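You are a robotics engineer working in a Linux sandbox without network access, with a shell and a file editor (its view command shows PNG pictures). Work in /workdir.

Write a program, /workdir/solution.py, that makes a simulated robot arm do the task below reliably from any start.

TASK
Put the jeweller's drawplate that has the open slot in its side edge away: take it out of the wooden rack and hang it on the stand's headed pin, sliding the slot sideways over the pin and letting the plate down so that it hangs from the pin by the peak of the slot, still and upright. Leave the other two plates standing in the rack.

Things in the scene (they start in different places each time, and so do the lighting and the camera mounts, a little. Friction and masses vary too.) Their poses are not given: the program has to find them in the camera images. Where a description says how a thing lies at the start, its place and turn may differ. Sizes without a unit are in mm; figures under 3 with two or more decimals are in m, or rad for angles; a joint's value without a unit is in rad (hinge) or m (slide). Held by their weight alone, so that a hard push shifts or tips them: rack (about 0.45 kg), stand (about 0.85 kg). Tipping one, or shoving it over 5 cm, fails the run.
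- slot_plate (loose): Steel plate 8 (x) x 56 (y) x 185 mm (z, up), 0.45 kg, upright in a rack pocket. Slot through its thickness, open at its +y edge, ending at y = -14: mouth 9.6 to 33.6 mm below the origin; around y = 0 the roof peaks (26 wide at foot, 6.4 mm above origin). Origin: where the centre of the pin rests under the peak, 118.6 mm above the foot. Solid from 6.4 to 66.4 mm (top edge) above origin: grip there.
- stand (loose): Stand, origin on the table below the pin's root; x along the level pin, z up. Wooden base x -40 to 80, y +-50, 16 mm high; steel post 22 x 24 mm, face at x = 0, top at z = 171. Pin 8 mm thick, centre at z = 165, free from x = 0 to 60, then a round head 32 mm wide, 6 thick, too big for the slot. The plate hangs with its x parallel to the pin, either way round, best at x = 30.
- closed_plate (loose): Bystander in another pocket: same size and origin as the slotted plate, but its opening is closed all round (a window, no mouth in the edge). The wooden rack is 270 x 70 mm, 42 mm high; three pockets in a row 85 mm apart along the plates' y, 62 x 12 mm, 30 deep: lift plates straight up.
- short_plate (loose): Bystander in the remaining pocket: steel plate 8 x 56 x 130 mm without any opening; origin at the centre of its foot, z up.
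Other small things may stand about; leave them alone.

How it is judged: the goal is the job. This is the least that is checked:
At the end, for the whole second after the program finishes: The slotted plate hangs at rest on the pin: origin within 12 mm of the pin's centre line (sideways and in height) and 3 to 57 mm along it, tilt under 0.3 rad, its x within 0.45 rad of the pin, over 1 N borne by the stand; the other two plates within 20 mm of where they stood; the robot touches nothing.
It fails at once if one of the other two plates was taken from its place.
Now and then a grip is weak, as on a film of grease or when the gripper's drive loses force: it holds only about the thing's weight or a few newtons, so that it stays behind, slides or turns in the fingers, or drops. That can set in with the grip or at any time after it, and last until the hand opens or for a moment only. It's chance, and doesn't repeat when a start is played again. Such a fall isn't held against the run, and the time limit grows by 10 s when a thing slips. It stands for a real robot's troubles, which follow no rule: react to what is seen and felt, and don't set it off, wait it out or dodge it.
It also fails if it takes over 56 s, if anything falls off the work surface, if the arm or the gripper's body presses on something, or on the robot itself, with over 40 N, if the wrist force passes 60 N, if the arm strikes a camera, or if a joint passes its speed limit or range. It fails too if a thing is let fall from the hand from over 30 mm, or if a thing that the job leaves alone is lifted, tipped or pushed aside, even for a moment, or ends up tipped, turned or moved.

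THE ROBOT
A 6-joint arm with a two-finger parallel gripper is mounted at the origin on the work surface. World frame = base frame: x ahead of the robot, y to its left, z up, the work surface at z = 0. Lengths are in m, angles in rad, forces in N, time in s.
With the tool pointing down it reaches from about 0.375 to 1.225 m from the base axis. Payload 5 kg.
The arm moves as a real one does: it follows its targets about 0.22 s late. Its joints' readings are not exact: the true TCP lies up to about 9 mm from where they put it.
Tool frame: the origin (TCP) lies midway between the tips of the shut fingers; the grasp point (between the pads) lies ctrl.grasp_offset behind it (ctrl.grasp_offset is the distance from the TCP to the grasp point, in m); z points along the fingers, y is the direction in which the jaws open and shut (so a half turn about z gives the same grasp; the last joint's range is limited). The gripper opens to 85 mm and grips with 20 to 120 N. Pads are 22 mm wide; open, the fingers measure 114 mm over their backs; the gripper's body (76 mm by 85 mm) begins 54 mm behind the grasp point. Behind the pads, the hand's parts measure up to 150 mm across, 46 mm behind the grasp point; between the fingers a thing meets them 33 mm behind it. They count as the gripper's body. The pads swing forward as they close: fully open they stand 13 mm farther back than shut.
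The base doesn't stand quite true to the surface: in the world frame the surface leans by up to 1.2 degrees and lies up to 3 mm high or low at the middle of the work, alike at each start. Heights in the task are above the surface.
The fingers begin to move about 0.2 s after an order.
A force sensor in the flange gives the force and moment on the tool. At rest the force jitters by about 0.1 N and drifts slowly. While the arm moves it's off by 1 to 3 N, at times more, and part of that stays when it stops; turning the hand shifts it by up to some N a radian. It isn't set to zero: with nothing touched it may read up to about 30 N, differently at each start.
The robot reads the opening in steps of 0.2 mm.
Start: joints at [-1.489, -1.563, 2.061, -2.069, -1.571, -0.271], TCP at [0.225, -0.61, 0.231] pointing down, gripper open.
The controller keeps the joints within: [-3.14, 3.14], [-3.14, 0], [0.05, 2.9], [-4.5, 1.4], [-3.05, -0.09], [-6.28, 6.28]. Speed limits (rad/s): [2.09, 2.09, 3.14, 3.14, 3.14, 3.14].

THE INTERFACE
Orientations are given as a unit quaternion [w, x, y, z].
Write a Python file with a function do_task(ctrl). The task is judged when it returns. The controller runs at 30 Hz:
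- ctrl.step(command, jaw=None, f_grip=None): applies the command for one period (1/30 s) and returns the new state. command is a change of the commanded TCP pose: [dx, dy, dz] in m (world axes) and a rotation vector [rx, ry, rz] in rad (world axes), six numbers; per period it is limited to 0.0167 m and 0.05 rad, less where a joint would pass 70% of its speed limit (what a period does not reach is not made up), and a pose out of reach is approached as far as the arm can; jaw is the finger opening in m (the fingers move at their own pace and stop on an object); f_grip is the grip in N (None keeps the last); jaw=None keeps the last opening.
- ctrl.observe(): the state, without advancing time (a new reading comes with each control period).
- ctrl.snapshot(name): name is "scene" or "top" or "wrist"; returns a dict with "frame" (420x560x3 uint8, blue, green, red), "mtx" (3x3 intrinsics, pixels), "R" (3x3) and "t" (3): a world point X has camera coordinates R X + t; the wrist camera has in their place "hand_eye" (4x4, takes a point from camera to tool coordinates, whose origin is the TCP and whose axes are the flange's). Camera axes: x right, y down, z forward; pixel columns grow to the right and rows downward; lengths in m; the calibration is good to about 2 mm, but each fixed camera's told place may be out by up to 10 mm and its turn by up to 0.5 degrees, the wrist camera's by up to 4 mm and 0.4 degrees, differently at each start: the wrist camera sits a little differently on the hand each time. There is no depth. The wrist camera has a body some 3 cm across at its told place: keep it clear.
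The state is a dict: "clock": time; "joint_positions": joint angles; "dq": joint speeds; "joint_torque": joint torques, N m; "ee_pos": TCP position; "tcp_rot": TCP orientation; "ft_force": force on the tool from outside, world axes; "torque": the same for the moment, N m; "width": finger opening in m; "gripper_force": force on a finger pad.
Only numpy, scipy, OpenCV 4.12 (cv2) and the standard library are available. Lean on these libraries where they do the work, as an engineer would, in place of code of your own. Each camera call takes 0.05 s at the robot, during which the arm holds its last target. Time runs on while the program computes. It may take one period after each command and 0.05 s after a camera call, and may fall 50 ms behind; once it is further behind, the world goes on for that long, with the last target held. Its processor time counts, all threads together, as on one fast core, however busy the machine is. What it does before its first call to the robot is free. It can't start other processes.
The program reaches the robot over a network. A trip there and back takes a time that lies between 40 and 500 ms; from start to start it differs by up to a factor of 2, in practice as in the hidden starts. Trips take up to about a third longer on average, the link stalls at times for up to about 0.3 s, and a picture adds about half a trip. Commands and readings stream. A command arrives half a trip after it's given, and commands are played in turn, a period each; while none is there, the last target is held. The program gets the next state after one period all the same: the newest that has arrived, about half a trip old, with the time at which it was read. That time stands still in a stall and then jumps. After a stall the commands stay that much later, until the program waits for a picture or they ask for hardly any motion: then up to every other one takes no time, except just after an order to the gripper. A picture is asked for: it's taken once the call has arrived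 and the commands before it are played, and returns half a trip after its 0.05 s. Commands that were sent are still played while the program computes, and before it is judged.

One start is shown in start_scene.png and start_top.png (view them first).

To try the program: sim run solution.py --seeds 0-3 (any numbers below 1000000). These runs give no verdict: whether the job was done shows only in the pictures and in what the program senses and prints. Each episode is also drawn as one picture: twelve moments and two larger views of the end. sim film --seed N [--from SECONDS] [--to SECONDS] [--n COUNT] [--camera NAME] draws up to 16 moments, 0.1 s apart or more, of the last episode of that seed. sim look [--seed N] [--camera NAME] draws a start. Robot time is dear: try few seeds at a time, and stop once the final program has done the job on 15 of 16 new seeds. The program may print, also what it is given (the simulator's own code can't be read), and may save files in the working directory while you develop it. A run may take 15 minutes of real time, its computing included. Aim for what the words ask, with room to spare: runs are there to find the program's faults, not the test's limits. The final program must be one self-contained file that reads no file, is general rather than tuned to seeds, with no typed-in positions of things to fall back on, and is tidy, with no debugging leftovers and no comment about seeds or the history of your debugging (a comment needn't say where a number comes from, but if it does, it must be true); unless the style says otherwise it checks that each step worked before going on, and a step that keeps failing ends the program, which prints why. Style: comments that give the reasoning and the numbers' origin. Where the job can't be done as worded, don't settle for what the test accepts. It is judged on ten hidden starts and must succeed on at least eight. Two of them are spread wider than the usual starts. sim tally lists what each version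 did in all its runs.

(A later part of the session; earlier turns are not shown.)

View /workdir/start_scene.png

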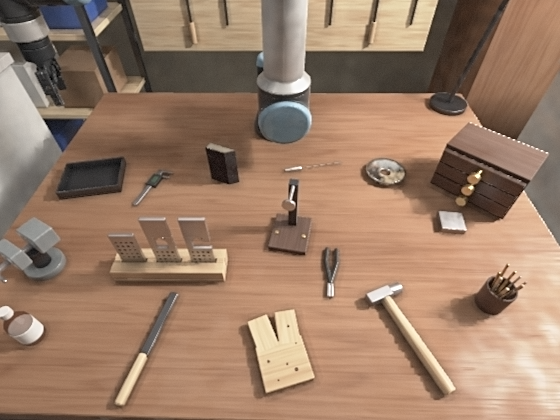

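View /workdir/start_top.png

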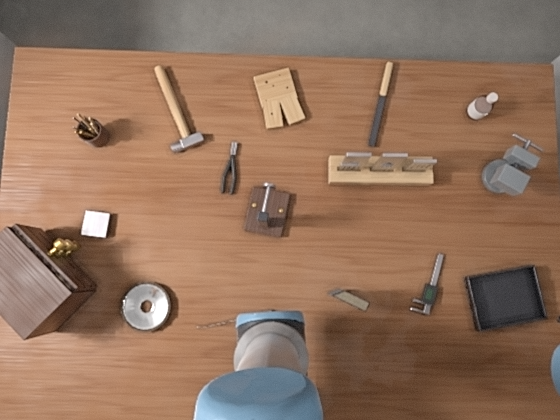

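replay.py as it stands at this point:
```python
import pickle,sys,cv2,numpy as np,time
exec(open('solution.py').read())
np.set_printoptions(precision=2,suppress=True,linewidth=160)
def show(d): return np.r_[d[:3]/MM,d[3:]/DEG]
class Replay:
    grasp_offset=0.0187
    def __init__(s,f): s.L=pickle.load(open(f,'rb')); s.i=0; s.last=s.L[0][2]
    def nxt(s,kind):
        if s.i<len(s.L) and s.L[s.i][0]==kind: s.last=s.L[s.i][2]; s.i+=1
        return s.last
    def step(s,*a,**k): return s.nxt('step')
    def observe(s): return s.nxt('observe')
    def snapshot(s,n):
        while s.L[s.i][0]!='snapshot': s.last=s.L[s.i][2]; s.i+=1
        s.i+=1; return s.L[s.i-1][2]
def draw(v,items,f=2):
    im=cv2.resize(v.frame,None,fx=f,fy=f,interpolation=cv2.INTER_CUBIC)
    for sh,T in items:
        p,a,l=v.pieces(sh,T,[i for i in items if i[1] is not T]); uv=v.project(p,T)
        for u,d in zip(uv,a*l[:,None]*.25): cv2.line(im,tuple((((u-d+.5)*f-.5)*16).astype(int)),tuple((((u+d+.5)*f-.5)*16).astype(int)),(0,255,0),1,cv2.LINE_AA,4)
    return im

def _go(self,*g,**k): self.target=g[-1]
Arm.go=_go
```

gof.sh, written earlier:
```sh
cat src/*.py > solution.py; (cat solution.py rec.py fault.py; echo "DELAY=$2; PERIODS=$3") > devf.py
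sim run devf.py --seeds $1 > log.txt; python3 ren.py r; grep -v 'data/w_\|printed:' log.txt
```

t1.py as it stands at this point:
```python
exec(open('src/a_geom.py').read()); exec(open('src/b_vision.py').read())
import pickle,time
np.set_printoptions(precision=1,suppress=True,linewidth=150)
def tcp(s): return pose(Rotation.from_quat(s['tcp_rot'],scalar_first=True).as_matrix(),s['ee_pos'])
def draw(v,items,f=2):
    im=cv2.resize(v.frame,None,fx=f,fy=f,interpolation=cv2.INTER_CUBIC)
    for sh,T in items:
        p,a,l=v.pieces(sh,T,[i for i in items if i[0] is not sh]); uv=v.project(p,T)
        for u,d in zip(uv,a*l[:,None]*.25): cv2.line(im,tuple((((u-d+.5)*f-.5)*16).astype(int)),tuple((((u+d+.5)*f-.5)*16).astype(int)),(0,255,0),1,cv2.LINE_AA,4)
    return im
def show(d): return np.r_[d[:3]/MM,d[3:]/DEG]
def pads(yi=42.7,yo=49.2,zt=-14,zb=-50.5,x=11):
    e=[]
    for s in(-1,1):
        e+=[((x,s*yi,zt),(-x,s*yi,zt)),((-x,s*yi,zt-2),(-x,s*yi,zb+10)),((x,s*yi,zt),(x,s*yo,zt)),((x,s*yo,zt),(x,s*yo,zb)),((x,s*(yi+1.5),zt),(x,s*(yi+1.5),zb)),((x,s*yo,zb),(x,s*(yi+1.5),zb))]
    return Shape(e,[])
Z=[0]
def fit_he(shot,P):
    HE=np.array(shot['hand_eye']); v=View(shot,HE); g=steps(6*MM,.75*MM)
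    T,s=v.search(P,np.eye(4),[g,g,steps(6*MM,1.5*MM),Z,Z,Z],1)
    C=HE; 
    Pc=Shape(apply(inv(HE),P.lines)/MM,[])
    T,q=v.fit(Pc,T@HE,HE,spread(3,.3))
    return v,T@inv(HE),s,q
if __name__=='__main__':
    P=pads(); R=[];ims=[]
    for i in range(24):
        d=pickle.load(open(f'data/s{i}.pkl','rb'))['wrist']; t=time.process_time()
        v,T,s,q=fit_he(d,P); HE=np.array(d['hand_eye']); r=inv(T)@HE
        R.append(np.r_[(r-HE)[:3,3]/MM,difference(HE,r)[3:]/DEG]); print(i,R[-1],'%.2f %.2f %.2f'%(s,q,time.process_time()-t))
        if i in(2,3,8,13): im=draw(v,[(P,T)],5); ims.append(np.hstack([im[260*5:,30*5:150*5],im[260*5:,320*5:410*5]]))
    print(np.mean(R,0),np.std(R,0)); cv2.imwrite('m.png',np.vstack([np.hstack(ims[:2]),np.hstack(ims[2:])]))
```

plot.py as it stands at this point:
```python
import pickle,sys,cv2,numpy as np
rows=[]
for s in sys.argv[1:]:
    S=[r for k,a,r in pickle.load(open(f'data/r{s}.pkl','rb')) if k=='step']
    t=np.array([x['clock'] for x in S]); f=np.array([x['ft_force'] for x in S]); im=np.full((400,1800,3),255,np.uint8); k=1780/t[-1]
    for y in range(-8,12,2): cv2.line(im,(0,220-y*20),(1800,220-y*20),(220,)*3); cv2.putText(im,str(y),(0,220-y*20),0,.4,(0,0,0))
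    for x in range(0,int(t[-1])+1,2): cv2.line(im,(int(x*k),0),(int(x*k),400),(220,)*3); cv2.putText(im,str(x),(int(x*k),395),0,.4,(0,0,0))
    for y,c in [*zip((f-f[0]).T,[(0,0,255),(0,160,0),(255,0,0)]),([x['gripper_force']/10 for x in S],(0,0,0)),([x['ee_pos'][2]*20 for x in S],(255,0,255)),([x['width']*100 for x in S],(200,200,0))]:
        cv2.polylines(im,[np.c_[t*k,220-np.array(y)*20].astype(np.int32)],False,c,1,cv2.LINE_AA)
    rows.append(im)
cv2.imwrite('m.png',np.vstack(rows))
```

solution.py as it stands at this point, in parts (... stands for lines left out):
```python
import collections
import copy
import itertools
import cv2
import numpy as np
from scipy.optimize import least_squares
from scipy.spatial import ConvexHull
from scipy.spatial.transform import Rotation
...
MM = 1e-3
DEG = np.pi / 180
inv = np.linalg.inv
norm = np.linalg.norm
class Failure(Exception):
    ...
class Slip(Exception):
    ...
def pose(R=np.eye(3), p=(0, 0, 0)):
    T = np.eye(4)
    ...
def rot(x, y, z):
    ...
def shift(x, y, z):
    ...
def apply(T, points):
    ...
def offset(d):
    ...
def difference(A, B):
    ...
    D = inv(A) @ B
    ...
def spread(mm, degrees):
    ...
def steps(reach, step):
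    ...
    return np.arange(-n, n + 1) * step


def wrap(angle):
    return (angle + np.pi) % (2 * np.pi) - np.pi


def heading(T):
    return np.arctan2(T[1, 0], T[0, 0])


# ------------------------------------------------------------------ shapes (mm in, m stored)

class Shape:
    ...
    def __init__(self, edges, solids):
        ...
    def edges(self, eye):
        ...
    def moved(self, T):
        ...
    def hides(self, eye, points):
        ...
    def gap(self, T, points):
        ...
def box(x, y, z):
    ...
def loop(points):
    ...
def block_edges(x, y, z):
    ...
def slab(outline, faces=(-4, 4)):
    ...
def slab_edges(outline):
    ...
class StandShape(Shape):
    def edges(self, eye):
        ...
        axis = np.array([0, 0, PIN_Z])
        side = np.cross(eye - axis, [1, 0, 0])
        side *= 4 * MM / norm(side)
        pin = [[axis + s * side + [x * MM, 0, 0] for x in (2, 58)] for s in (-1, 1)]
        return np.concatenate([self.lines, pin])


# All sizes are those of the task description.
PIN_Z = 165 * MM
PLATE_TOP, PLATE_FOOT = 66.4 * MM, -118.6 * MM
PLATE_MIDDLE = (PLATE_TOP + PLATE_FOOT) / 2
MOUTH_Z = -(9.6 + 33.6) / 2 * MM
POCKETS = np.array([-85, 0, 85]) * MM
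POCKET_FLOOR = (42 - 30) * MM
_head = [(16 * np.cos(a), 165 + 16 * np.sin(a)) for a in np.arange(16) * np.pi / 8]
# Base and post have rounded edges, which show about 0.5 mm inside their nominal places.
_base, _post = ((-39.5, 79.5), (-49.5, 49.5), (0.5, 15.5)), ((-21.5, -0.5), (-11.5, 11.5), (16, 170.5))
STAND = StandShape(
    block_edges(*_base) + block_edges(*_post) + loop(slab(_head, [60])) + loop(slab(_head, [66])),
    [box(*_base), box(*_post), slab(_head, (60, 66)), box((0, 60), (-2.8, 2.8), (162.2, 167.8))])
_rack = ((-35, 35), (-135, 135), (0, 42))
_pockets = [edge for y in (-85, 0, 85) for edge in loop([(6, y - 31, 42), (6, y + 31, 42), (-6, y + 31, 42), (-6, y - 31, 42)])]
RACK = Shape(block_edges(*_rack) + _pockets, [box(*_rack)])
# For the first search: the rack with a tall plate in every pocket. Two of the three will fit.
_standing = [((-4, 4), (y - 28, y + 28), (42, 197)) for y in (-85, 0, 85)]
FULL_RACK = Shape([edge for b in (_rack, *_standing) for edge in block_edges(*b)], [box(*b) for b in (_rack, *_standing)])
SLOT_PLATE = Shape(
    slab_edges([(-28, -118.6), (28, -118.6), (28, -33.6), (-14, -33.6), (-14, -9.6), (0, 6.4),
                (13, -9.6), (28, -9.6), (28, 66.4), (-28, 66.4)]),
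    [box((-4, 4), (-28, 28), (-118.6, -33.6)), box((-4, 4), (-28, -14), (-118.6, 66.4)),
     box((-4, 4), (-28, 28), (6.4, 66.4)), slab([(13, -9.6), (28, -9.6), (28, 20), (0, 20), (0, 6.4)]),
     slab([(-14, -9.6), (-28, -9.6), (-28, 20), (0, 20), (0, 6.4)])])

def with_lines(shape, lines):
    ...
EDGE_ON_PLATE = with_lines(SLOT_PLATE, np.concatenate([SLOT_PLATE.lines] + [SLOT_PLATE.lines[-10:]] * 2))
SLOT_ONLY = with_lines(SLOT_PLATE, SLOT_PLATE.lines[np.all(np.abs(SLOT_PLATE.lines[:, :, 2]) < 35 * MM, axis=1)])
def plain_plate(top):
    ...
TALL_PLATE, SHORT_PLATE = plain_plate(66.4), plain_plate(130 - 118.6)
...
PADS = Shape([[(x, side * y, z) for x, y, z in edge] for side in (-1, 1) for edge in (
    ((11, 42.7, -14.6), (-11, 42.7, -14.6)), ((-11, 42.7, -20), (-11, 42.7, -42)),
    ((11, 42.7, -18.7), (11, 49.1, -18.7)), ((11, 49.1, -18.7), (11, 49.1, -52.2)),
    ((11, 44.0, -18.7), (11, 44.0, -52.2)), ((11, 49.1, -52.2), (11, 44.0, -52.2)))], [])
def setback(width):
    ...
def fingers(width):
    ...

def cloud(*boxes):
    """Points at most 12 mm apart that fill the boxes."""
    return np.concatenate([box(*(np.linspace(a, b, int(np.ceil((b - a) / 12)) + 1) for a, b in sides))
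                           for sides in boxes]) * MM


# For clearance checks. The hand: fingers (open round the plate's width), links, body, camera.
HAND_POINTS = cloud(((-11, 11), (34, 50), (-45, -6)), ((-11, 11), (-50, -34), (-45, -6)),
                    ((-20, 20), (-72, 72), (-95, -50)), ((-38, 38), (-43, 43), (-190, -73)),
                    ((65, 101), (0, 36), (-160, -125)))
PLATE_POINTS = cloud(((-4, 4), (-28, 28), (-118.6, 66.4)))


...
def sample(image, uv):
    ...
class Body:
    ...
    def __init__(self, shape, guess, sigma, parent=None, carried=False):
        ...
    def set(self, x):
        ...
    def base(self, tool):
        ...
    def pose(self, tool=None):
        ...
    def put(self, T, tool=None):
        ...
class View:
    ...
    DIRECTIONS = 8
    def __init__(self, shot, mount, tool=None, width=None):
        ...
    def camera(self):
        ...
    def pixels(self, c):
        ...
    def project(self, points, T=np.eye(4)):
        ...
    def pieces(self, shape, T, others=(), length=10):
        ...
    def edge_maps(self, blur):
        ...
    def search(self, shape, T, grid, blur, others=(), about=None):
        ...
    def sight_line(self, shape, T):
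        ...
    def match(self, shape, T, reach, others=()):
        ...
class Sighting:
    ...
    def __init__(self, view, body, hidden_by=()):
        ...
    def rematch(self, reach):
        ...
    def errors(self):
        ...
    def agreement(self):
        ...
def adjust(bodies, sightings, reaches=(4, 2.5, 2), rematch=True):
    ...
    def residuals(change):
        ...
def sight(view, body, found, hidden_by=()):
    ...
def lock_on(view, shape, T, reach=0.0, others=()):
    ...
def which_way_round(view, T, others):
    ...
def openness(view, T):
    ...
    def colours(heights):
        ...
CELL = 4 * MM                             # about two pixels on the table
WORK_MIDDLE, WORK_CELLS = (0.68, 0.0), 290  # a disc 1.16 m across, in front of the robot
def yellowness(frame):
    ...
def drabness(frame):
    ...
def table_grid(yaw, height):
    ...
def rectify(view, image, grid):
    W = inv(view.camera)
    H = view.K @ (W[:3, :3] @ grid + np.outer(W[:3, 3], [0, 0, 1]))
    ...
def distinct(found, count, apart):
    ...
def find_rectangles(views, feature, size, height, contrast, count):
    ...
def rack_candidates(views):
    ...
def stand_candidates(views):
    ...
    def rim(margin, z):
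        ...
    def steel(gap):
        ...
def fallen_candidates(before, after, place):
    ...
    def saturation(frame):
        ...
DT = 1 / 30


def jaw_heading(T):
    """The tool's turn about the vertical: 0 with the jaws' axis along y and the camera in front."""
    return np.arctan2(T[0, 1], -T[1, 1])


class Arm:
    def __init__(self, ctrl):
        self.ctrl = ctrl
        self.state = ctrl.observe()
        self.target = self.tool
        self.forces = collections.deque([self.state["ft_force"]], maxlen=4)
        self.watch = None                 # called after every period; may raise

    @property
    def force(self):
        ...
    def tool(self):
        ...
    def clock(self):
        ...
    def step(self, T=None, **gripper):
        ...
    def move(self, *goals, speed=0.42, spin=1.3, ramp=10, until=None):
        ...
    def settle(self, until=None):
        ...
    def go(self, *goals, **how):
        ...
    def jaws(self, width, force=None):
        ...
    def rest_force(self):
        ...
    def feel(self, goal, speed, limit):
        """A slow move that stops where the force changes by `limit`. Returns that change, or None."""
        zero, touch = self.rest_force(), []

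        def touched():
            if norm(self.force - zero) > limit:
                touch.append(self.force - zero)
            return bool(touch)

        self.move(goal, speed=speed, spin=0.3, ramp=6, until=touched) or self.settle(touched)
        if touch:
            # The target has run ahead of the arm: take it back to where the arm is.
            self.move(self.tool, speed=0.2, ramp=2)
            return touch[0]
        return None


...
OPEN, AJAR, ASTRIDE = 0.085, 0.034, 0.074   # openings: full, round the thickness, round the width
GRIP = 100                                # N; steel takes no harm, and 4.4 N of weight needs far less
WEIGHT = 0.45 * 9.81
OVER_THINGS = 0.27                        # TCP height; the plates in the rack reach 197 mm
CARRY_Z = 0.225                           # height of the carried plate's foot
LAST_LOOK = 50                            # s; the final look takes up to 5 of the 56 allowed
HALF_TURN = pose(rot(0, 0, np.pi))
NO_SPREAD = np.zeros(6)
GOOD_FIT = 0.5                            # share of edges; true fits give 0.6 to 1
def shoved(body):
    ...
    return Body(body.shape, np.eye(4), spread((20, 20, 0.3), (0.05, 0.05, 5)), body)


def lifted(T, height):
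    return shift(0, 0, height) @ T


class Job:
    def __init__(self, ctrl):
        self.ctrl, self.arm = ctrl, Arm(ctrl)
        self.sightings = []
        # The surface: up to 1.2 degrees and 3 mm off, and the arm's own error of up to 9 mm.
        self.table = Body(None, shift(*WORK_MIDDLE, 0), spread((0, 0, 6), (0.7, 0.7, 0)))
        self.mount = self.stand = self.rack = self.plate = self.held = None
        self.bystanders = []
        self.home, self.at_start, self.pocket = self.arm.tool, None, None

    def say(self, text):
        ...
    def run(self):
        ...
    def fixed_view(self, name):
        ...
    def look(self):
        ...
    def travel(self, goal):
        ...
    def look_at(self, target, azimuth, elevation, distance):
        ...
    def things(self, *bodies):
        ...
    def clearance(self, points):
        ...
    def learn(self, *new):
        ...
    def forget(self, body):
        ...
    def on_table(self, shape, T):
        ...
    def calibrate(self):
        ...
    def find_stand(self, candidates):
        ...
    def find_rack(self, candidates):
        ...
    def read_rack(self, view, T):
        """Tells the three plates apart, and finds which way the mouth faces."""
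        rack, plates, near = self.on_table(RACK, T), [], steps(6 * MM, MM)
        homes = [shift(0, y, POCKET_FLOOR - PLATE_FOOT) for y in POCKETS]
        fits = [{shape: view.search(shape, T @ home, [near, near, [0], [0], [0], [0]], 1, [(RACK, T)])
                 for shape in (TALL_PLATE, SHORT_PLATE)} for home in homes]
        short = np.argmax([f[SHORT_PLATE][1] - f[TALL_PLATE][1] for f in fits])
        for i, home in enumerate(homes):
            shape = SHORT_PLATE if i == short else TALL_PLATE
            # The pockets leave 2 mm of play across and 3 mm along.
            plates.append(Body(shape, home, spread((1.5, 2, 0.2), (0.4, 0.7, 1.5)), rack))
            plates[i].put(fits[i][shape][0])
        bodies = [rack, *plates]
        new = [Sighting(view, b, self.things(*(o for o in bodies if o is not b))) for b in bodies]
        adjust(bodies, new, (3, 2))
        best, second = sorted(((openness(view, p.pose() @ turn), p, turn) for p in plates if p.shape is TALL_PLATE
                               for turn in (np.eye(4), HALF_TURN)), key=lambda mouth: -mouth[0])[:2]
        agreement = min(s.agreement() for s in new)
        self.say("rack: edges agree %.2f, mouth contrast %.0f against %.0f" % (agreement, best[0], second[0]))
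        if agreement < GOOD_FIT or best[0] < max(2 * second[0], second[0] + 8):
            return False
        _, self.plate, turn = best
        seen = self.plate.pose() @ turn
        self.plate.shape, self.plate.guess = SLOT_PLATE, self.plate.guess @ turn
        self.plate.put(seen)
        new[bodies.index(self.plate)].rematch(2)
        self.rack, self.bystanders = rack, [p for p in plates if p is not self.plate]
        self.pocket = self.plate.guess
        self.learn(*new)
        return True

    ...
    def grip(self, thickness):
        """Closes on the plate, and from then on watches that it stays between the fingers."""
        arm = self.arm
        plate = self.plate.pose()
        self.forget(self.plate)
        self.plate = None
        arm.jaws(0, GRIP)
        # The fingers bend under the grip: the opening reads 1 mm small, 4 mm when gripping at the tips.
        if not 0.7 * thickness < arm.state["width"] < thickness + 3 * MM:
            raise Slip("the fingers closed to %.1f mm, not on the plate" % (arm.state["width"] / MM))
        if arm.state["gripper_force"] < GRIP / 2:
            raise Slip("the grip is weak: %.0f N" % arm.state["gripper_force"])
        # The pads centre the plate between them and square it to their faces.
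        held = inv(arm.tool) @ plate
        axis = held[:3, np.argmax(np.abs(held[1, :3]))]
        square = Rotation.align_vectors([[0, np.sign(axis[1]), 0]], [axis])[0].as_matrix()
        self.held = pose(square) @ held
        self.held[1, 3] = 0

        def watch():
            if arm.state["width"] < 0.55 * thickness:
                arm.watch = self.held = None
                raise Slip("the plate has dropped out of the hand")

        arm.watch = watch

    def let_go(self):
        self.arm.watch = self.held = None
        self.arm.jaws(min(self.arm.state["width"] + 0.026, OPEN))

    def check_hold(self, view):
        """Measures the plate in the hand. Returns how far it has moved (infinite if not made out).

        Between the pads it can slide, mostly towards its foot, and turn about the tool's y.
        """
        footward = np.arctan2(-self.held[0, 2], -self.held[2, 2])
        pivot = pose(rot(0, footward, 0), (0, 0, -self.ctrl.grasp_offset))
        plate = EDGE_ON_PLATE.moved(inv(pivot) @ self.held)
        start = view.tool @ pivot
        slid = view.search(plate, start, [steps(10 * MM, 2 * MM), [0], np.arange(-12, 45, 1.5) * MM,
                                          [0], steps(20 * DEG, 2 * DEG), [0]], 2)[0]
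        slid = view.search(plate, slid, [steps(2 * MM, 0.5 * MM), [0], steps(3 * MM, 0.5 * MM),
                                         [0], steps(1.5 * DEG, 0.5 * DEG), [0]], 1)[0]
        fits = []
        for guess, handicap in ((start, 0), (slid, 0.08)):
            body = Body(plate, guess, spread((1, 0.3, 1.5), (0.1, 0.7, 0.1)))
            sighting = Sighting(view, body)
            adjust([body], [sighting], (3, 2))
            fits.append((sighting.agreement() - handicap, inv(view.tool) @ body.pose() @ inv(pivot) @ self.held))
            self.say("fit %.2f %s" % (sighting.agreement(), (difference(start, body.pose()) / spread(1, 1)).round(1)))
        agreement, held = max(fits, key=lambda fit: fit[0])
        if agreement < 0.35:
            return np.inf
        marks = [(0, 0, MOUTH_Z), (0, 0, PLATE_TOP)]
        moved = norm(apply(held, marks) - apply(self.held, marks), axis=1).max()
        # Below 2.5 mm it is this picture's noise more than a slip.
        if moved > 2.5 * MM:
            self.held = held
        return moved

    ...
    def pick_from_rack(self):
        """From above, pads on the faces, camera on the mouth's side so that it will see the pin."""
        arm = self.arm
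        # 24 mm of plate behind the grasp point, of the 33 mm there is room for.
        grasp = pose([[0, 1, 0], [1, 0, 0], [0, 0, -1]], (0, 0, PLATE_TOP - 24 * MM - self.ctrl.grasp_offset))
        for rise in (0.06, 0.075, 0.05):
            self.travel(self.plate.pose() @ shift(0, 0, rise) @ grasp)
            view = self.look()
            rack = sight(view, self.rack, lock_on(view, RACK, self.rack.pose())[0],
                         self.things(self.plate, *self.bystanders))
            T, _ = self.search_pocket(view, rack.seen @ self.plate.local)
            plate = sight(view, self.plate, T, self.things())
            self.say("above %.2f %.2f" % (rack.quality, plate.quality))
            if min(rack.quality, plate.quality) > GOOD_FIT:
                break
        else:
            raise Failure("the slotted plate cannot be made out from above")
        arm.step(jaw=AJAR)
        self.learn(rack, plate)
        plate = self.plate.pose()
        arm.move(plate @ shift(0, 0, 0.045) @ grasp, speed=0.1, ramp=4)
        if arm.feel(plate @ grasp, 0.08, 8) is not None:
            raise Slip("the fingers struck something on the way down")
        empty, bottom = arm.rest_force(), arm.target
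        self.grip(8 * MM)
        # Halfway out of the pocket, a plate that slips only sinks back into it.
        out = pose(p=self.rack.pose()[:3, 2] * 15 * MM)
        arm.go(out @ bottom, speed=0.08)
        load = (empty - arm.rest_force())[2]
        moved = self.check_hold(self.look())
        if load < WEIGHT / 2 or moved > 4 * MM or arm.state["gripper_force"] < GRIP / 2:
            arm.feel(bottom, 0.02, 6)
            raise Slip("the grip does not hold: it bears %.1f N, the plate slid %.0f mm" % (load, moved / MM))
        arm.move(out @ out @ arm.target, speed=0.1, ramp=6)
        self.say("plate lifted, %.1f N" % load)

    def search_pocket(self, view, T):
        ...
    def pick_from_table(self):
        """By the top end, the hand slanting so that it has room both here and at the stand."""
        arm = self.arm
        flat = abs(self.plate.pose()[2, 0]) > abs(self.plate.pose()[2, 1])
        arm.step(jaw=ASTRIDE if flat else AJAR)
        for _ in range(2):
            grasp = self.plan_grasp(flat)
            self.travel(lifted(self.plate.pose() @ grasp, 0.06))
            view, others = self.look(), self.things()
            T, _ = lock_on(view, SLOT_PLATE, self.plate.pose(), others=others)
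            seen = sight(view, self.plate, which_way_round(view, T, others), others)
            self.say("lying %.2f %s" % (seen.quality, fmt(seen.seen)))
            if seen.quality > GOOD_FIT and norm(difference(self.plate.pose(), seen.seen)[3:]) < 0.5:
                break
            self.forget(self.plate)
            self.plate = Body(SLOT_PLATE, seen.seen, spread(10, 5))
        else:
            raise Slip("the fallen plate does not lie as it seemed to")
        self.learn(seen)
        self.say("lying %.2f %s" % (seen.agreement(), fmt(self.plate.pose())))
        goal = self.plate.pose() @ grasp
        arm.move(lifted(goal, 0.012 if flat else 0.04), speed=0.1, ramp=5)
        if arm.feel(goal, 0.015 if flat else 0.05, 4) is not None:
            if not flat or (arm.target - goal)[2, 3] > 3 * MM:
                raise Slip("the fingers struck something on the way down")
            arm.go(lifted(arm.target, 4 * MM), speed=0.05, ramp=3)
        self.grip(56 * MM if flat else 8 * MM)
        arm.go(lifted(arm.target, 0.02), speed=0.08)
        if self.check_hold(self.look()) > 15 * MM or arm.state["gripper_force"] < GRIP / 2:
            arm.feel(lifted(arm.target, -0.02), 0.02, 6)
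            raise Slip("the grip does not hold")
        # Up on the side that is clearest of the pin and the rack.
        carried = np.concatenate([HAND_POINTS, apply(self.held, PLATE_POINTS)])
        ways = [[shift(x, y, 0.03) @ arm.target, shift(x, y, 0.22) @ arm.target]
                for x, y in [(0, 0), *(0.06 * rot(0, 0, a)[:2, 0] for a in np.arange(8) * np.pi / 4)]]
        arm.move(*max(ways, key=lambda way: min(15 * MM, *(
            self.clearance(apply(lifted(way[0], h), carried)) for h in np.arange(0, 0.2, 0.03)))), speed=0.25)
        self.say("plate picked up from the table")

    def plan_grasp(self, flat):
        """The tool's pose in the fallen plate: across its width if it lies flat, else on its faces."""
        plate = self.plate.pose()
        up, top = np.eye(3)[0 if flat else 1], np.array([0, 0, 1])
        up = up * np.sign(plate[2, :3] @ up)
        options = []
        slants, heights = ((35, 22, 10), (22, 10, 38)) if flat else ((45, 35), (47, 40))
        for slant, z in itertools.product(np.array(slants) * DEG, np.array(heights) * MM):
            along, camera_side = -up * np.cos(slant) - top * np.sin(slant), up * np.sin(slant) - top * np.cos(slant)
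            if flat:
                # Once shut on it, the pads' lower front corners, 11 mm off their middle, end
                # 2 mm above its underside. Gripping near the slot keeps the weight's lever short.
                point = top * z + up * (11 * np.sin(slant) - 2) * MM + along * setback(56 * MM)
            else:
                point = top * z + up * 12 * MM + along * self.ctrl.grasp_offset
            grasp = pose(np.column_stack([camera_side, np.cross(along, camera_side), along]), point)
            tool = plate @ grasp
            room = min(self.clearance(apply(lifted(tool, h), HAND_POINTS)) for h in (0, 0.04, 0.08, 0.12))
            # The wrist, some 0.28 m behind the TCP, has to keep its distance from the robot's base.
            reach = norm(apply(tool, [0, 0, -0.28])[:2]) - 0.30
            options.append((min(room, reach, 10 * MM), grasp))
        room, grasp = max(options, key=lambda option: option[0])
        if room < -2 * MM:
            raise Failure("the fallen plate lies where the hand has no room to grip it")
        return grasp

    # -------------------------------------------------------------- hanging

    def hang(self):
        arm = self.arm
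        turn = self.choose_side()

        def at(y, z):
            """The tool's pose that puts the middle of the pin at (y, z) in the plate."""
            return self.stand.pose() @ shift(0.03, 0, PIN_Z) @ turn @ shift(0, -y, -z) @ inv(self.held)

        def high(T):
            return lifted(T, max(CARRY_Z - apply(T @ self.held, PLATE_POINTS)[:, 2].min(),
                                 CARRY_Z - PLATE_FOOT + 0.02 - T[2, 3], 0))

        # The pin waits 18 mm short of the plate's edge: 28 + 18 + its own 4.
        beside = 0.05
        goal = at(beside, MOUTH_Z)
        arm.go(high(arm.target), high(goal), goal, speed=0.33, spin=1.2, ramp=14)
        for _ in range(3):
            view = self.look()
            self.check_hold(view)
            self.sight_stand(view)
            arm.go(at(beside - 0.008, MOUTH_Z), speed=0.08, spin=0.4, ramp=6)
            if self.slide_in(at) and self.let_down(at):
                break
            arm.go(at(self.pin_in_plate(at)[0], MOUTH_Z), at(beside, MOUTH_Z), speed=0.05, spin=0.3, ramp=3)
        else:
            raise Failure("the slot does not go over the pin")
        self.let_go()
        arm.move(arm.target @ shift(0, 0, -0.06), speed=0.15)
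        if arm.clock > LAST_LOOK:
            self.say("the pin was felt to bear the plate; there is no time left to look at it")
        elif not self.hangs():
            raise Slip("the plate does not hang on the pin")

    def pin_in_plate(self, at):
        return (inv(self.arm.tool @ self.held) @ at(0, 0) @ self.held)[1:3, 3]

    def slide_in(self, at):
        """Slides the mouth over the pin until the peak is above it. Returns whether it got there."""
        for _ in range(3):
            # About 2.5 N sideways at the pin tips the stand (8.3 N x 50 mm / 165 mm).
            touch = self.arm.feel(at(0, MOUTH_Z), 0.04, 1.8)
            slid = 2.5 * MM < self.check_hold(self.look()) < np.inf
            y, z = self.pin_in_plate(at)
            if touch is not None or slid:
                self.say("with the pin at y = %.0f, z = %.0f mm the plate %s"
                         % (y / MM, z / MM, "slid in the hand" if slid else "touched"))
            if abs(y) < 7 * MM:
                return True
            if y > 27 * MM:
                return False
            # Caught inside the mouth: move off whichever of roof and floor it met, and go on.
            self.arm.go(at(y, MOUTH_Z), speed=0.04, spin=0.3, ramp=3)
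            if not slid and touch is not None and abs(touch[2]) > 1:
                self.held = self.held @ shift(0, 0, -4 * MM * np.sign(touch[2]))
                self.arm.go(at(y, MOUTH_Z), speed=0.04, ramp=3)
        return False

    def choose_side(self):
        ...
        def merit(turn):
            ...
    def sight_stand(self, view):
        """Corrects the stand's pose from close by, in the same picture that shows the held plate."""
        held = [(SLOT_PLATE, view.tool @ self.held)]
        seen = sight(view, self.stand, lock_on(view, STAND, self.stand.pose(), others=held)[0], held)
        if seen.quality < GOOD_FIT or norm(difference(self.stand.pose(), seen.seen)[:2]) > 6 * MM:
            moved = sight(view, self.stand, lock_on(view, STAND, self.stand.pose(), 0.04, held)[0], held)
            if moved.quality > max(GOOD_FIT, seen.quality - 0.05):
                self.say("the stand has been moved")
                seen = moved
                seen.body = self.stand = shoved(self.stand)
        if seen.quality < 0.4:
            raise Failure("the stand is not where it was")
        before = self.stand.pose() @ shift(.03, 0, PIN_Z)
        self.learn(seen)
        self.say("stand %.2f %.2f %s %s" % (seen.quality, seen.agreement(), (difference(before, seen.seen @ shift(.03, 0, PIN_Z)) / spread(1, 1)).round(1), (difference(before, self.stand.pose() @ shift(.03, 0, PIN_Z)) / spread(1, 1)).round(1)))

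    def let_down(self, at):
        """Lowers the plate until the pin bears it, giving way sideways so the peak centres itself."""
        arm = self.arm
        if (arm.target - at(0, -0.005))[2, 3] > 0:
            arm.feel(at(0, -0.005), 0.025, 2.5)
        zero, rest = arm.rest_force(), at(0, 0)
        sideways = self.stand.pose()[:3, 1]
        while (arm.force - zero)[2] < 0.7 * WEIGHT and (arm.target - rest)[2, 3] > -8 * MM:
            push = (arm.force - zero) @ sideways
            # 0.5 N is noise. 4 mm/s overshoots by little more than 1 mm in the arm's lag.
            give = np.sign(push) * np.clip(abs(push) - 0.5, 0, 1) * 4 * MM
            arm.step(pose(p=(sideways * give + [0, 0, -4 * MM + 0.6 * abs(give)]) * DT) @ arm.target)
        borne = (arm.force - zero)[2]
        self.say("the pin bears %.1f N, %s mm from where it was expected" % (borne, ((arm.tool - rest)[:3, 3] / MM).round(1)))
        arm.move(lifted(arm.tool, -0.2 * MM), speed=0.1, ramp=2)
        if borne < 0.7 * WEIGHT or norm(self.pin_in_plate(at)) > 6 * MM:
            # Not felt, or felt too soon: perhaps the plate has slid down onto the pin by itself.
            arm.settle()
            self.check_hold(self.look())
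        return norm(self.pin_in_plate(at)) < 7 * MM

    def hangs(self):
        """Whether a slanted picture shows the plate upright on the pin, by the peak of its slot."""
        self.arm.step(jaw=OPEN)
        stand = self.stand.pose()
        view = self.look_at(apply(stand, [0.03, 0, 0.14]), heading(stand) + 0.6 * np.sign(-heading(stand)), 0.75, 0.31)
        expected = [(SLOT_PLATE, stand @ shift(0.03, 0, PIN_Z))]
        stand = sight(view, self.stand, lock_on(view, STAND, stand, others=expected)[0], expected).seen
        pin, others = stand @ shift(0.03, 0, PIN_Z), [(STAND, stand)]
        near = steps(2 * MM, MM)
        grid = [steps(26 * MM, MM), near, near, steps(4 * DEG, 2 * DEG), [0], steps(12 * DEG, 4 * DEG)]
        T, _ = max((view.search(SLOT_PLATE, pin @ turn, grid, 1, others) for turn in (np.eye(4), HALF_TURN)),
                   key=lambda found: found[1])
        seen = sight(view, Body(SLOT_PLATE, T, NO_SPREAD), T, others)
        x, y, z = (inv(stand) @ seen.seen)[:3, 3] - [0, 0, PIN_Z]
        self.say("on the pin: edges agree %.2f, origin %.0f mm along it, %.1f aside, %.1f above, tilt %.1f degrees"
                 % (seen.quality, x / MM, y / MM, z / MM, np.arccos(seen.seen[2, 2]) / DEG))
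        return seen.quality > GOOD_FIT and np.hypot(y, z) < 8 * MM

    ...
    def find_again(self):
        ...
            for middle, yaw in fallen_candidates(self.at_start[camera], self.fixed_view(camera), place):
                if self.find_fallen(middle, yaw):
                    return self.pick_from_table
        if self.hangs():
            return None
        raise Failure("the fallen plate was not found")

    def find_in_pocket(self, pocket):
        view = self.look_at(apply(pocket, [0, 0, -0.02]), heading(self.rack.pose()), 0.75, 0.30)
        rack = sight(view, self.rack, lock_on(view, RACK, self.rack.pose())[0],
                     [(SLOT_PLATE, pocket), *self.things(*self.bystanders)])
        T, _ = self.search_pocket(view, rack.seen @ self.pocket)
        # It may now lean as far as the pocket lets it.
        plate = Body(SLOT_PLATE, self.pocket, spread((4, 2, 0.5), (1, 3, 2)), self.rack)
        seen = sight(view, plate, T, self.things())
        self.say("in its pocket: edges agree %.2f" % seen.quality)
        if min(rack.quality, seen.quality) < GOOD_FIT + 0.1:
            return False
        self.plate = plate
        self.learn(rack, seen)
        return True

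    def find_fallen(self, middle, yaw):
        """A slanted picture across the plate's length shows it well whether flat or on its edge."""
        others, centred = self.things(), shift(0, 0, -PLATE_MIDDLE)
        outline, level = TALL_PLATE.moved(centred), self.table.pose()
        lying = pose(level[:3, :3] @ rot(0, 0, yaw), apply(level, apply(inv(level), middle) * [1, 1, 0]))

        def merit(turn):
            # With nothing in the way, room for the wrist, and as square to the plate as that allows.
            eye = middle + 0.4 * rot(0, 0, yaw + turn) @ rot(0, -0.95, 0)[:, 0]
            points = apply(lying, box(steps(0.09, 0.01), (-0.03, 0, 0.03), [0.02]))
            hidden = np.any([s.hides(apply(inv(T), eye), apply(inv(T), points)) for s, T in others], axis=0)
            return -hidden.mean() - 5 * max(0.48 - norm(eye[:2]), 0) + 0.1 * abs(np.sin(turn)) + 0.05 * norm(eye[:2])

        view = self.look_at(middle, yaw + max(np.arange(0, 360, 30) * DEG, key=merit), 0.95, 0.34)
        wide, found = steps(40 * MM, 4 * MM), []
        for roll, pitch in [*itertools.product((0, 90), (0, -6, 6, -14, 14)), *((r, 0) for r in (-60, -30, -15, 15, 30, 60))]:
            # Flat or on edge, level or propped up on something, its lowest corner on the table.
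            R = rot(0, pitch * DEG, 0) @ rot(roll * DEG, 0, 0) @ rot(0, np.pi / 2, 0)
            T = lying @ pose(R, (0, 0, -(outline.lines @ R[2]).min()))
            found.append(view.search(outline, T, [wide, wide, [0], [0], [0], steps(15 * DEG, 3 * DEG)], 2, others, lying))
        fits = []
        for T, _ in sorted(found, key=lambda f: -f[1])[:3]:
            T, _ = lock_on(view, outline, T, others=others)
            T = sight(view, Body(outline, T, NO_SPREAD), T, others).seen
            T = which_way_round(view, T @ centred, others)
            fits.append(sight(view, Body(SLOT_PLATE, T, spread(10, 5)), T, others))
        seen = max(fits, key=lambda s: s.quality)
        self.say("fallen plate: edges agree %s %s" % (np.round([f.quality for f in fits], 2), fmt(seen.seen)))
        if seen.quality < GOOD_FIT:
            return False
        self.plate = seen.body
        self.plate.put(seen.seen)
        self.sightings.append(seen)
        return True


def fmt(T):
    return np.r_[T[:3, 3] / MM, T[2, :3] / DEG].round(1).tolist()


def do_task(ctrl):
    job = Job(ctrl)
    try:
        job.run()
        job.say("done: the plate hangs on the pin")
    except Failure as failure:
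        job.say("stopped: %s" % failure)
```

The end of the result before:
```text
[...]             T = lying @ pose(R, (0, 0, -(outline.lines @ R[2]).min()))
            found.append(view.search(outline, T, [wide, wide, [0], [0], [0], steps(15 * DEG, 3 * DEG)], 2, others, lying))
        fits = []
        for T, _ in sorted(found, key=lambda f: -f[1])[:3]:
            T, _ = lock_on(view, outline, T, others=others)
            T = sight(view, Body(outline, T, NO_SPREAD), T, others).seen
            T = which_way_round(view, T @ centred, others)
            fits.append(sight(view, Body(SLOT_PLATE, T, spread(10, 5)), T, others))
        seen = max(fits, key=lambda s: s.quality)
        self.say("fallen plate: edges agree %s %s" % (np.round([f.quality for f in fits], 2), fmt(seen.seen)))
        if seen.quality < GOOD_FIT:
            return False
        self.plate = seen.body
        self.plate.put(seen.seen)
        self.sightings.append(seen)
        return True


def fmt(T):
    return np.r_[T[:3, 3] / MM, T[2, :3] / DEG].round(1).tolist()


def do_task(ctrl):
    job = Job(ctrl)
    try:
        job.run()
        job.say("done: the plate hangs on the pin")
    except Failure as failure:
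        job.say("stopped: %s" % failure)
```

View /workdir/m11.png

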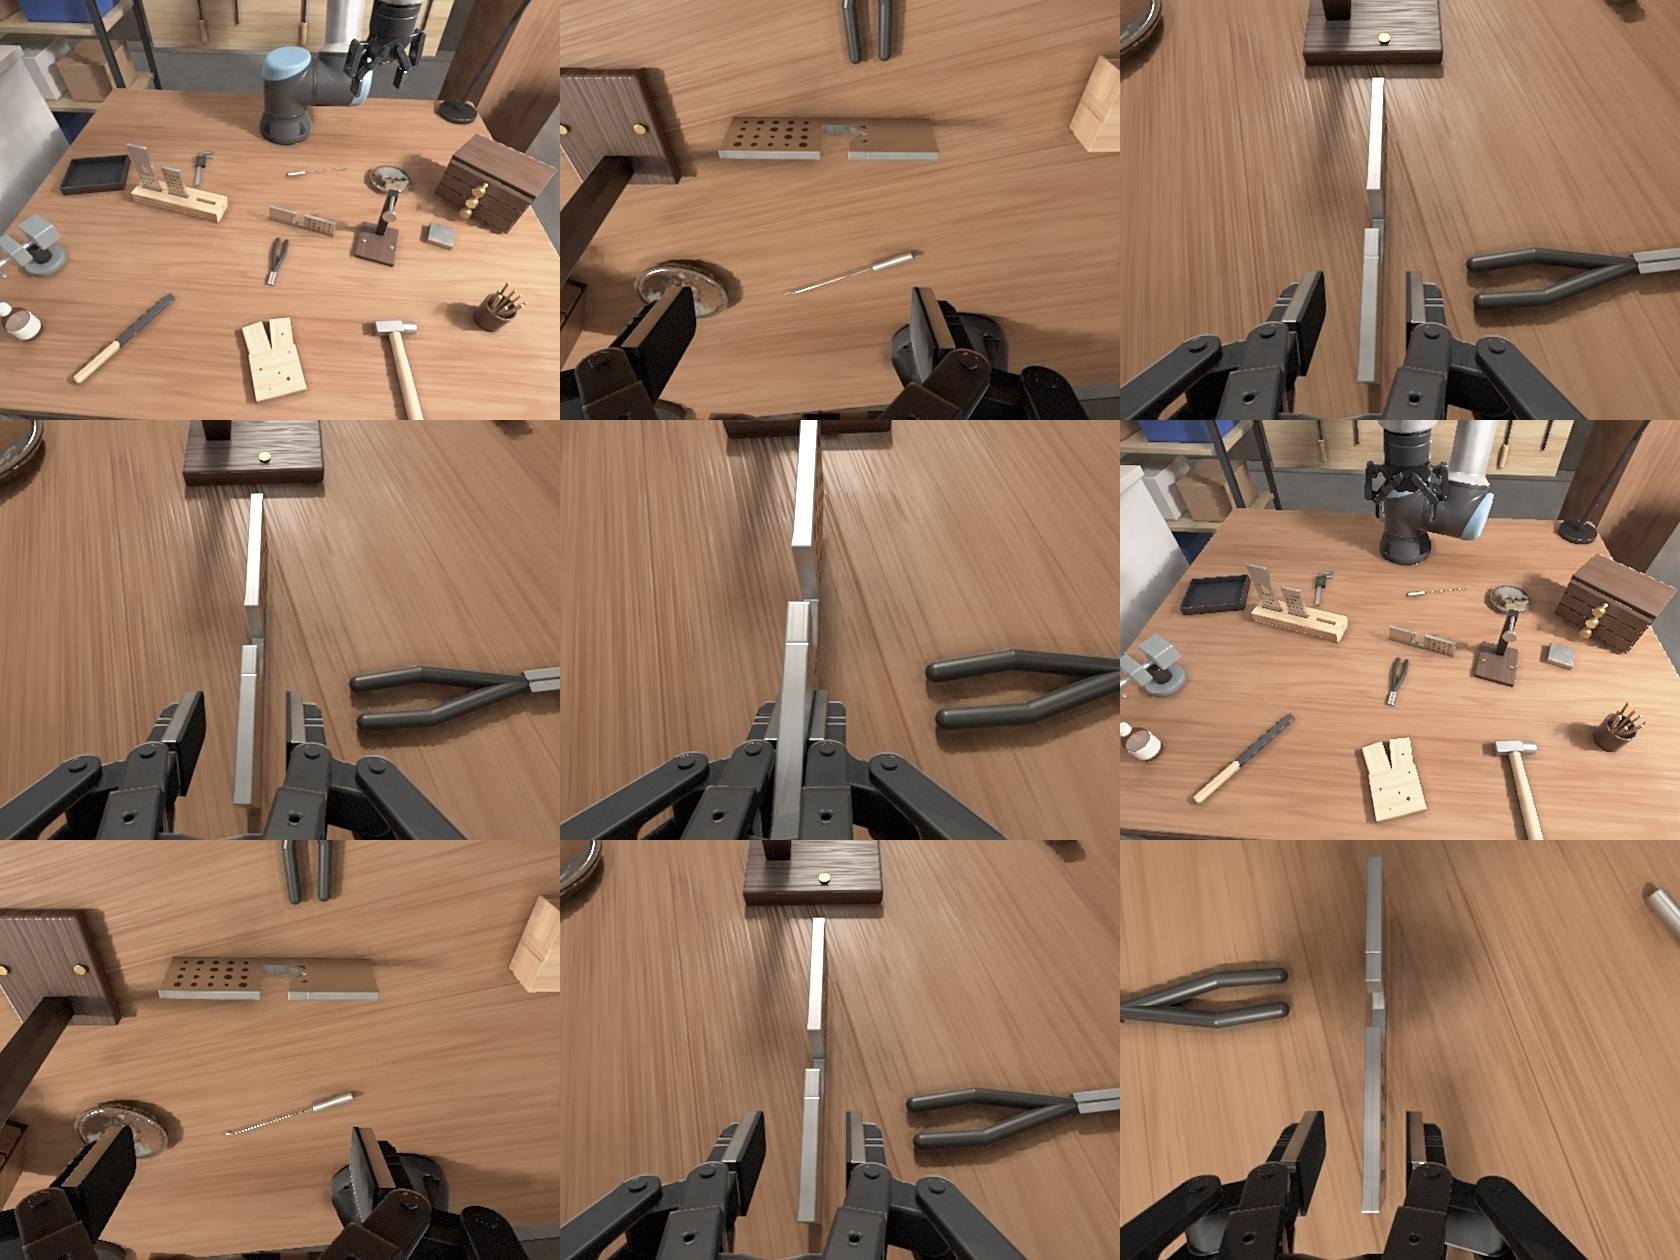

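```bash
cd /workdir; python3 - <<'E'
import re
s=open('src/e_task.py').read()
def rep(a,b,n=1):
    global s
    assert a in s,a
    s=s.replace(a,b)
rep('''            arm.feel(bottom, 0.02, 6)
''','''            self.set_back(15 * MM - moved)
''')
rep('''        if self.check_hold(self.look()) > 15 * MM or arm.state["gripper_force"] < GRIP / 2:
            arm.feel(lifted(arm.target, -0.02), 0.02, 6)
''','''        # Its weight bends a grip at the fingertips by some 6 degrees, or 5 mm at the slot.
        moved = self.check_hold(self.look())
        if moved > 15 * MM or arm.state["gripper_force"] < GRIP / 2:
            self.set_back(20 * MM - 3 * moved)
''')
rep('''    def check_hold(self, view):''','''    def set_back(self, gap):
        """Lowers a badly held plate to 2 mm above its support: arm and table are too stiff to meet."""
        if gap > 2 * MM:
            self.arm.go(lifted(self.arm.target, 2 * MM - gap), speed=0.04, ramp=3)

    def check_hold(self, view):''')
a=s.index('            T, _ = lock_on(view, SLOT_PLATE, self.plate.pose(), others=others)'); b=s.index('            if seen.quality > GOOD_FIT and norm(difference(self.plate.pose()')
s=s[:a]+'''            if flat:
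                T = which_way_round(view, lock_on(view, SLOT_PLATE, self.plate.pose(), others=others)[0], others)
            else:
                # Seen edge-on, little but its sideways place can be corrected.
                near = steps(4 * MM, MM)
                T, _ = view.search(EDGE_ON_PLATE, self.plate.pose(), [steps(6 * MM, 0.5 * MM), near, near, [0],
                                                                      steps(2 * DEG, 0.5 * DEG), [0]], 1, others)
            seen = sight(view, self.plate, T, others)
'''+s[b:]
rep('''            self.forget(self.plate)
            self.plate = Body(SLOT_PLATE, seen.seen, spread(10, 5))
''','''            if seen.quality > GOOD_FIT:
                self.forget(self.plate)
                self.plate = Body(SLOT_PLATE, seen.seen, spread(10, 5))
''')
rep("# 2 mm above its underside.","# 3 mm above its underside."); rep("(11 * np.sin(slant) - 2) * MM","(11 * np.sin(slant) - 1) * MM")
rep('''        view = self.look_at(apply(stand, [0.03, 0, 0.14]), heading(stand) + 0.6 * np.sign(-heading(stand)), 0.75, 0.31)
''','''        # Aslant to the plate's face, so that the head does not hide the slot; from the far side.
        azimuth = max(heading(stand) + np.array([0.6, -0.6, np.pi + 0.6, np.pi - 0.6]), key=np.cos)
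        view = self.look_at(apply(stand, [0.03, 0, 0.14]), azimuth, 0.75, 0.31)
''')
rep('''        return seen.quality > GOOD_FIT and np.hypot(y, z) < 8 * MM''','''        # One picture is good to about 5 mm along its line of sight; off the peak would be 15 or more.
        return seen.quality > GOOD_FIT and np.hypot(y, z) < 10 * MM''')
s=re.sub(r' *self\.say\("(fit|above|lying|stand %\.2f)[^\n]*\n','',s)
rep('        before = self.stand.pose() @ shift(.03, 0, PIN_Z)\n','')
rep('''"fallen plate: edges agree %s %s" % (np.round([f.quality for f in fits], 2), fmt(seen.seen))''','''"fallen plate: edges agree %.2f" % seen.quality''')
rep('''        self.say("the pin bears %.1f N, %s mm from where it was expected" % (borne, ((arm.tool - rest)[:3, 3] / MM).round(1)))
''','''        self.say("the pin bears %.1f N, %.1f mm from where it was expected"
                 % (borne, norm((arm.tool - rest)[:3, 3]) / MM))
''')
a=s.index('def fmt('); b=s.index('def do_task'); s=s[:a]+s[b:]
rep('''        for roll, pitch in [*itertools.product((0, 90), (0, -6, 6, -14, 14)), *((r, 0) for r in (-60, -30, -15, 15, 30, 60))]:
''','''        attitudes = [*itertools.product((0, 90), (0, -6, 6, -14, 14)), *((r, 0) for r in (-60, -30, -15, 15, 30, 60))]
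        for roll, pitch in attitudes:
''')
rep('''            found.append(view.search(outline, T, [wide, wide, [0], [0], [0], steps(15 * DEG, 3 * DEG)], 2, others, lying))''','''            grid = [wide, wide, [0], [0], [0], steps(15 * DEG, 3 * DEG)]
            found.append(view.search(outline, T, grid, 2, others, lying))''')
rep('''    def pin_in_plate(self, at):
''','''    def pin_in_plate(self, at):
        """Where the pin's centre line now crosses the plate: (y, z)."""
''')
rep('''    def hang(self):
''','''    def hang(self):
        """Over the things to the stand, down beside the pin, sideways over it, down, and let go."""
''')
rep('''        def high(T):
''','''        def high(T):
            """High enough for the plate to pass over everything, also while it swings upright."""
''')
rep('''    def find_in_pocket(self, pocket):
''','''    def find_in_pocket(self, pocket):
        """Whether the plate stands in its pocket again; if so, its pose is measured."""
''')
rep('''        for guess, handicap in ((start, 0), (slid, 0.08)):''','''        # A slip has to explain the picture clearly better than no slip does.
        for guess, handicap in ((start, 0), (slid, 0.08)):''')
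rep('''            if not slid and touch is not None and abs(touch[2]) > 1:
''','''            if not slid and touch is not None and abs(touch[2]) > 1:
                # Pushed up means the roof: the plate hangs lower than thought. 4 mm is half the play.
''')
rep('''        if agreement < GOOD_FIT or best[0]''','''        # A closed side scores under 10, a mouth over 20. The wrong plate must never be taken.
        if agreement < GOOD_FIT or best[0]''')
rep('''class Job:
''','''class Job:
    """What is known of the scene, and the steps of the job."""

''')
open('src/e_task.py','w').write(s)
s=open('src/a_geom.py').read()
rep('''links, body, camera.''','''links, body, camera, wrist.''')
rep('''((65, 101), (0, 36), (-160, -125)))''','''((65, 101), (0, 36), (-160, -125)), ((-48, 48), (-48, 48), (-320, -190)))''')
a=s.index('def wrap('); b=s.index('def heading'); s=s[:a]+s[b:]
rep('''_pockets = [edge for y in (-85, 0, 85) for edge in loop([(6, y - 31, 42), (6, y + 31, 42), (-6, y + 31, 42), (-6, y - 31, 42)])]''','''_pockets = [edge for y in (-85, 0, 85)
            for edge in loop([(6, y - 31, 42), (6, y + 31, 42), (-6, y + 31, 42), (-6, y - 31, 42)])]''')
rep('''for edge in block_edges(*b)], [box(*b) for b in (_rack, *_standing)])''','''for edge in block_edges(*b)],
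                  [box(*b) for b in (_rack, *_standing)])''')
rep("# All sizes are those of the task description.","# Sizes are those of the task description unless a comment says otherwise.")
s='''"""Takes the slotted drawplate out of its rack and hangs it on the stand's pin.

1. The fixed cameras give the rough places of rack and stand.
2. The wrist camera fits edge models to them from close by. One adjustment over all its pictures
   also finds the table's lean and the camera's mounting. Plate and pin are thus measured by the
   same camera on the same arm, and most of the arm's error cancels.
3. The plate is gripped from above, carried beside the pin, slid over it and let down by feel.
4. The grip is watched throughout. A plate that slides is measured again in the hand; one that
   stays behind or falls is looked for and picked up again.
"""
'''+s
open('src/a_geom.py','w').write(s)
s=open('src/d_arm.py').read()
rep('''class Arm:
''','''class Arm:
    """Keeps the commanded TCP pose, since the controller takes only changes of it."""

''')
rep('''        self.move(goal, speed=speed, spin=0.3, ramp=6, until=touched) or self.settle(touched)
''','''        if not self.move(goal, speed=speed, spin=0.3, ramp=6, until=touched):
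            self.settle(touched)
''')
open('src/d_arm.py','w').write(s)
E
cat src/*.py > solution.py; python3 - <<'E'
import pickle
S=[r for k,_,r in pickle.load(open('data/r15.pkl','rb')) if k=='step']
print([(round(r['clock'],1),round(r['ee_pos'][2]*1e3,1),round(r['gripper_force'])) for r in S if 15.6<r['clock']<17.4][::3])
E
cat > t9.py <<'E'
from replay import *
for s in (12,13,14,15):
    j=Job(Replay(f'data/r{s}.pkl')); rr=j.read_rack
    def f(v,T):
        rr(v,T); print('  plain',np.round(j.pocket[1,3],3),j.pocket[1,1])
        cx=v.K[0,2]; fr=cv2.warpAffine(v.frame,np.array([[-1,0,2*cx],[0,1,0.]]),(560,420),borderMode=cv2.BORDER_REPLICATE)
        w=View(dict(frame=fr,mtx=v.K),v.mount,v.tool); M=np.diag([-1,1,1,1.]); T=w.camera@M@inv(w.camera)@T@np.diag([1,-1,1,1.])
        j.sightings=j.sightings[:3]; print('  mirrored',rr(w,T),np.round(j.pocket[1,3],3),j.pocket[1,1]); raise Failure
    j.read_rack=f
    try: j.run()
    except Failure: pass
E
python3 t9.py; bash gof.sh 11 4.45 12;  bash gof.sh 16 4.2 1; bash gof.sh 17 6.3 12
```

```text
[(15.6, np.float64(162.2), 98), (15.7, np.float64(162.2), 98), (15.8, np.float64(162.2), 39), (15.9, np.float64(162.2), 34), (16.0, np.float64(162.6), 34), (16.1, np.float64(165.5), 34), (16.2, np.float64(169.0), 101), (16.3, np.float64(172.2), 101), (16.4, np.float64(174.7), 101), (16.5, np.float64(175.8), 101), (16.6, np.float64(176.3), 101), (16.7, np.float64(176.4), 101), (16.8, np.float64(176.5), 101), (16.9, np.float64(176.5), 101), (17.0, np.float64(176.6), 101), (17.4, np.float64(176.6), 101)]
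  5.9 s  stand found, edges agree 0.56 and 0.79
  8.5 s  rack: edges agree 0.63, mouth contrast 23 against 6
  plain -0.085 1.0
  8.5 s  rack: edges agree 0.66, mouth contrast 23 against 6
  mirrored True 0.085 -1.0
  5.4 s  stand found, edges agree 0.63 and 0.87
  8.2 s  rack: edges agree 0.69, mouth contrast 22 against 5
  plain 0.0 1.0
  8.2 s  rack: edges agree 0.71, mouth contrast 22 against 5
  mirrored True 0.0 -1.0
  5.9 s  stand found, edges agree 0.77 and 0.81
  8.8 s  rack: edges agree 0.67, mouth contrast 35 against 5
  plain 0.085 1.0
  8.8 s  rack: edges agree 0.67, mouth contrast 36 against 5
  mirrored True -0.085 -1.0
  7.1 s  stand found, edges agree 0.67 and 0.76
  9.9 s  rack: edges agree 0.72, mouth contrast 25 against 5
  plain -0.085 1.0
  9.9 s  rack: edges agree 0.71, mouth contrast 25 against 5
  mirrored True 0.085 -1.0
seed 11: ran (48.61 s, 3.11 s of it while the program computed)
  peaks (forces smoothed over 0.04 s; joint_speed as a share of its limit): {'wrist_N': 5.62, 'joint_speed': 0.62}
      6.7 s  stand found, edges agree 0.81 and 0.69
      9.7 s  rack: edges agree 0.74, mouth contrast 42 against 6
     17.5 s  plate lifted, 5.0 N
    FAULT 19.825 [0.48615889 0.14029408 0.3668298 ]
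     20.8 s  the plate has dropped out of the hand
     25.8 s  fallen plate: edges agree 0.96
     35.0 s  plate picked up from the table
     41.3 s  with the pin at y = 0, z = -20 mm the plate slid in the hand
     43.7 s  the pin bears 3.3 N, 2.9 mm from where it was expected
     47.0 s  on the pin: edges agree 0.92, origin 32 mm along it, 1.2 aside, 1.5 above, tilt 0.9 degrees
     47.0 s  done: the plate hangs on the pin
seed 11 drawn, picture: /workdir/pics/film_47_11.png
1 run
seed 16: ran (32.31 s, 2.67 s of it while the program computed)
  peaks (forces smoothed over 0.04 s; joint_speed as a share of its limit): {'wrist_N': 6.3, 'joint_speed': 0.44}
      5.9 s  stand found, edges agree 0.58 and 0.77
      8.5 s  rack: edges agree 0.63, mouth contrast 28 against 5
     16.8 s  plate lifted, 5.5 N
    FAULT 18.5667 [0.58257975 0.09540838 0.36717824]
     27.5 s  the pin bears 3.1 N, 1.6 mm from where it was expected
     30.8 s  on the pin: edges agree 0.89, origin 33 mm along it, -2.2 aside, 3.3 above, tilt 1.0 degrees
     30.8 s  done: the plate hangs on the pin
seed 16 drawn, picture: /workdir/pics/film_48_16.png
1 run
seed 17: ran (50.64 s, 3.39 s of it while the program computed)
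  peaks (forces smoothed over 0.04 s; joint_speed as a share of its limit): {'wrist_N': 19.42, 'joint_speed': 0.48}
      6.3 s  stand found, edges agree 0.69 and 0.80
      8.7 s  rack: edges agree 0.74, mouth contrast 62 against 2
     16.4 s  plate lifted, 4.3 N
    FAULT 20.4833 [0.5879605  0.15020024 0.21284048]
     21.0 s  with the pin at y = 39, z = -22 mm the plate touched
     21.5 s  the plate has dropped out of the hand
     26.5 s  fallen plate: edges agree 0.95
     35.2 s  plate picked up from the table
     45.5 s  the pin bears 3.7 N, 0.6 mm from where it was expected
     49.0 s  on the pin: edges agree 0.87, origin 35 mm along it, -2.8 aside, 3.4 above, tilt 1.3 degrees
     49.0 s  done: the plate hangs on the pin
seed 17 drawn, picture: /workdir/pics/film_49_17.png
1 run
```

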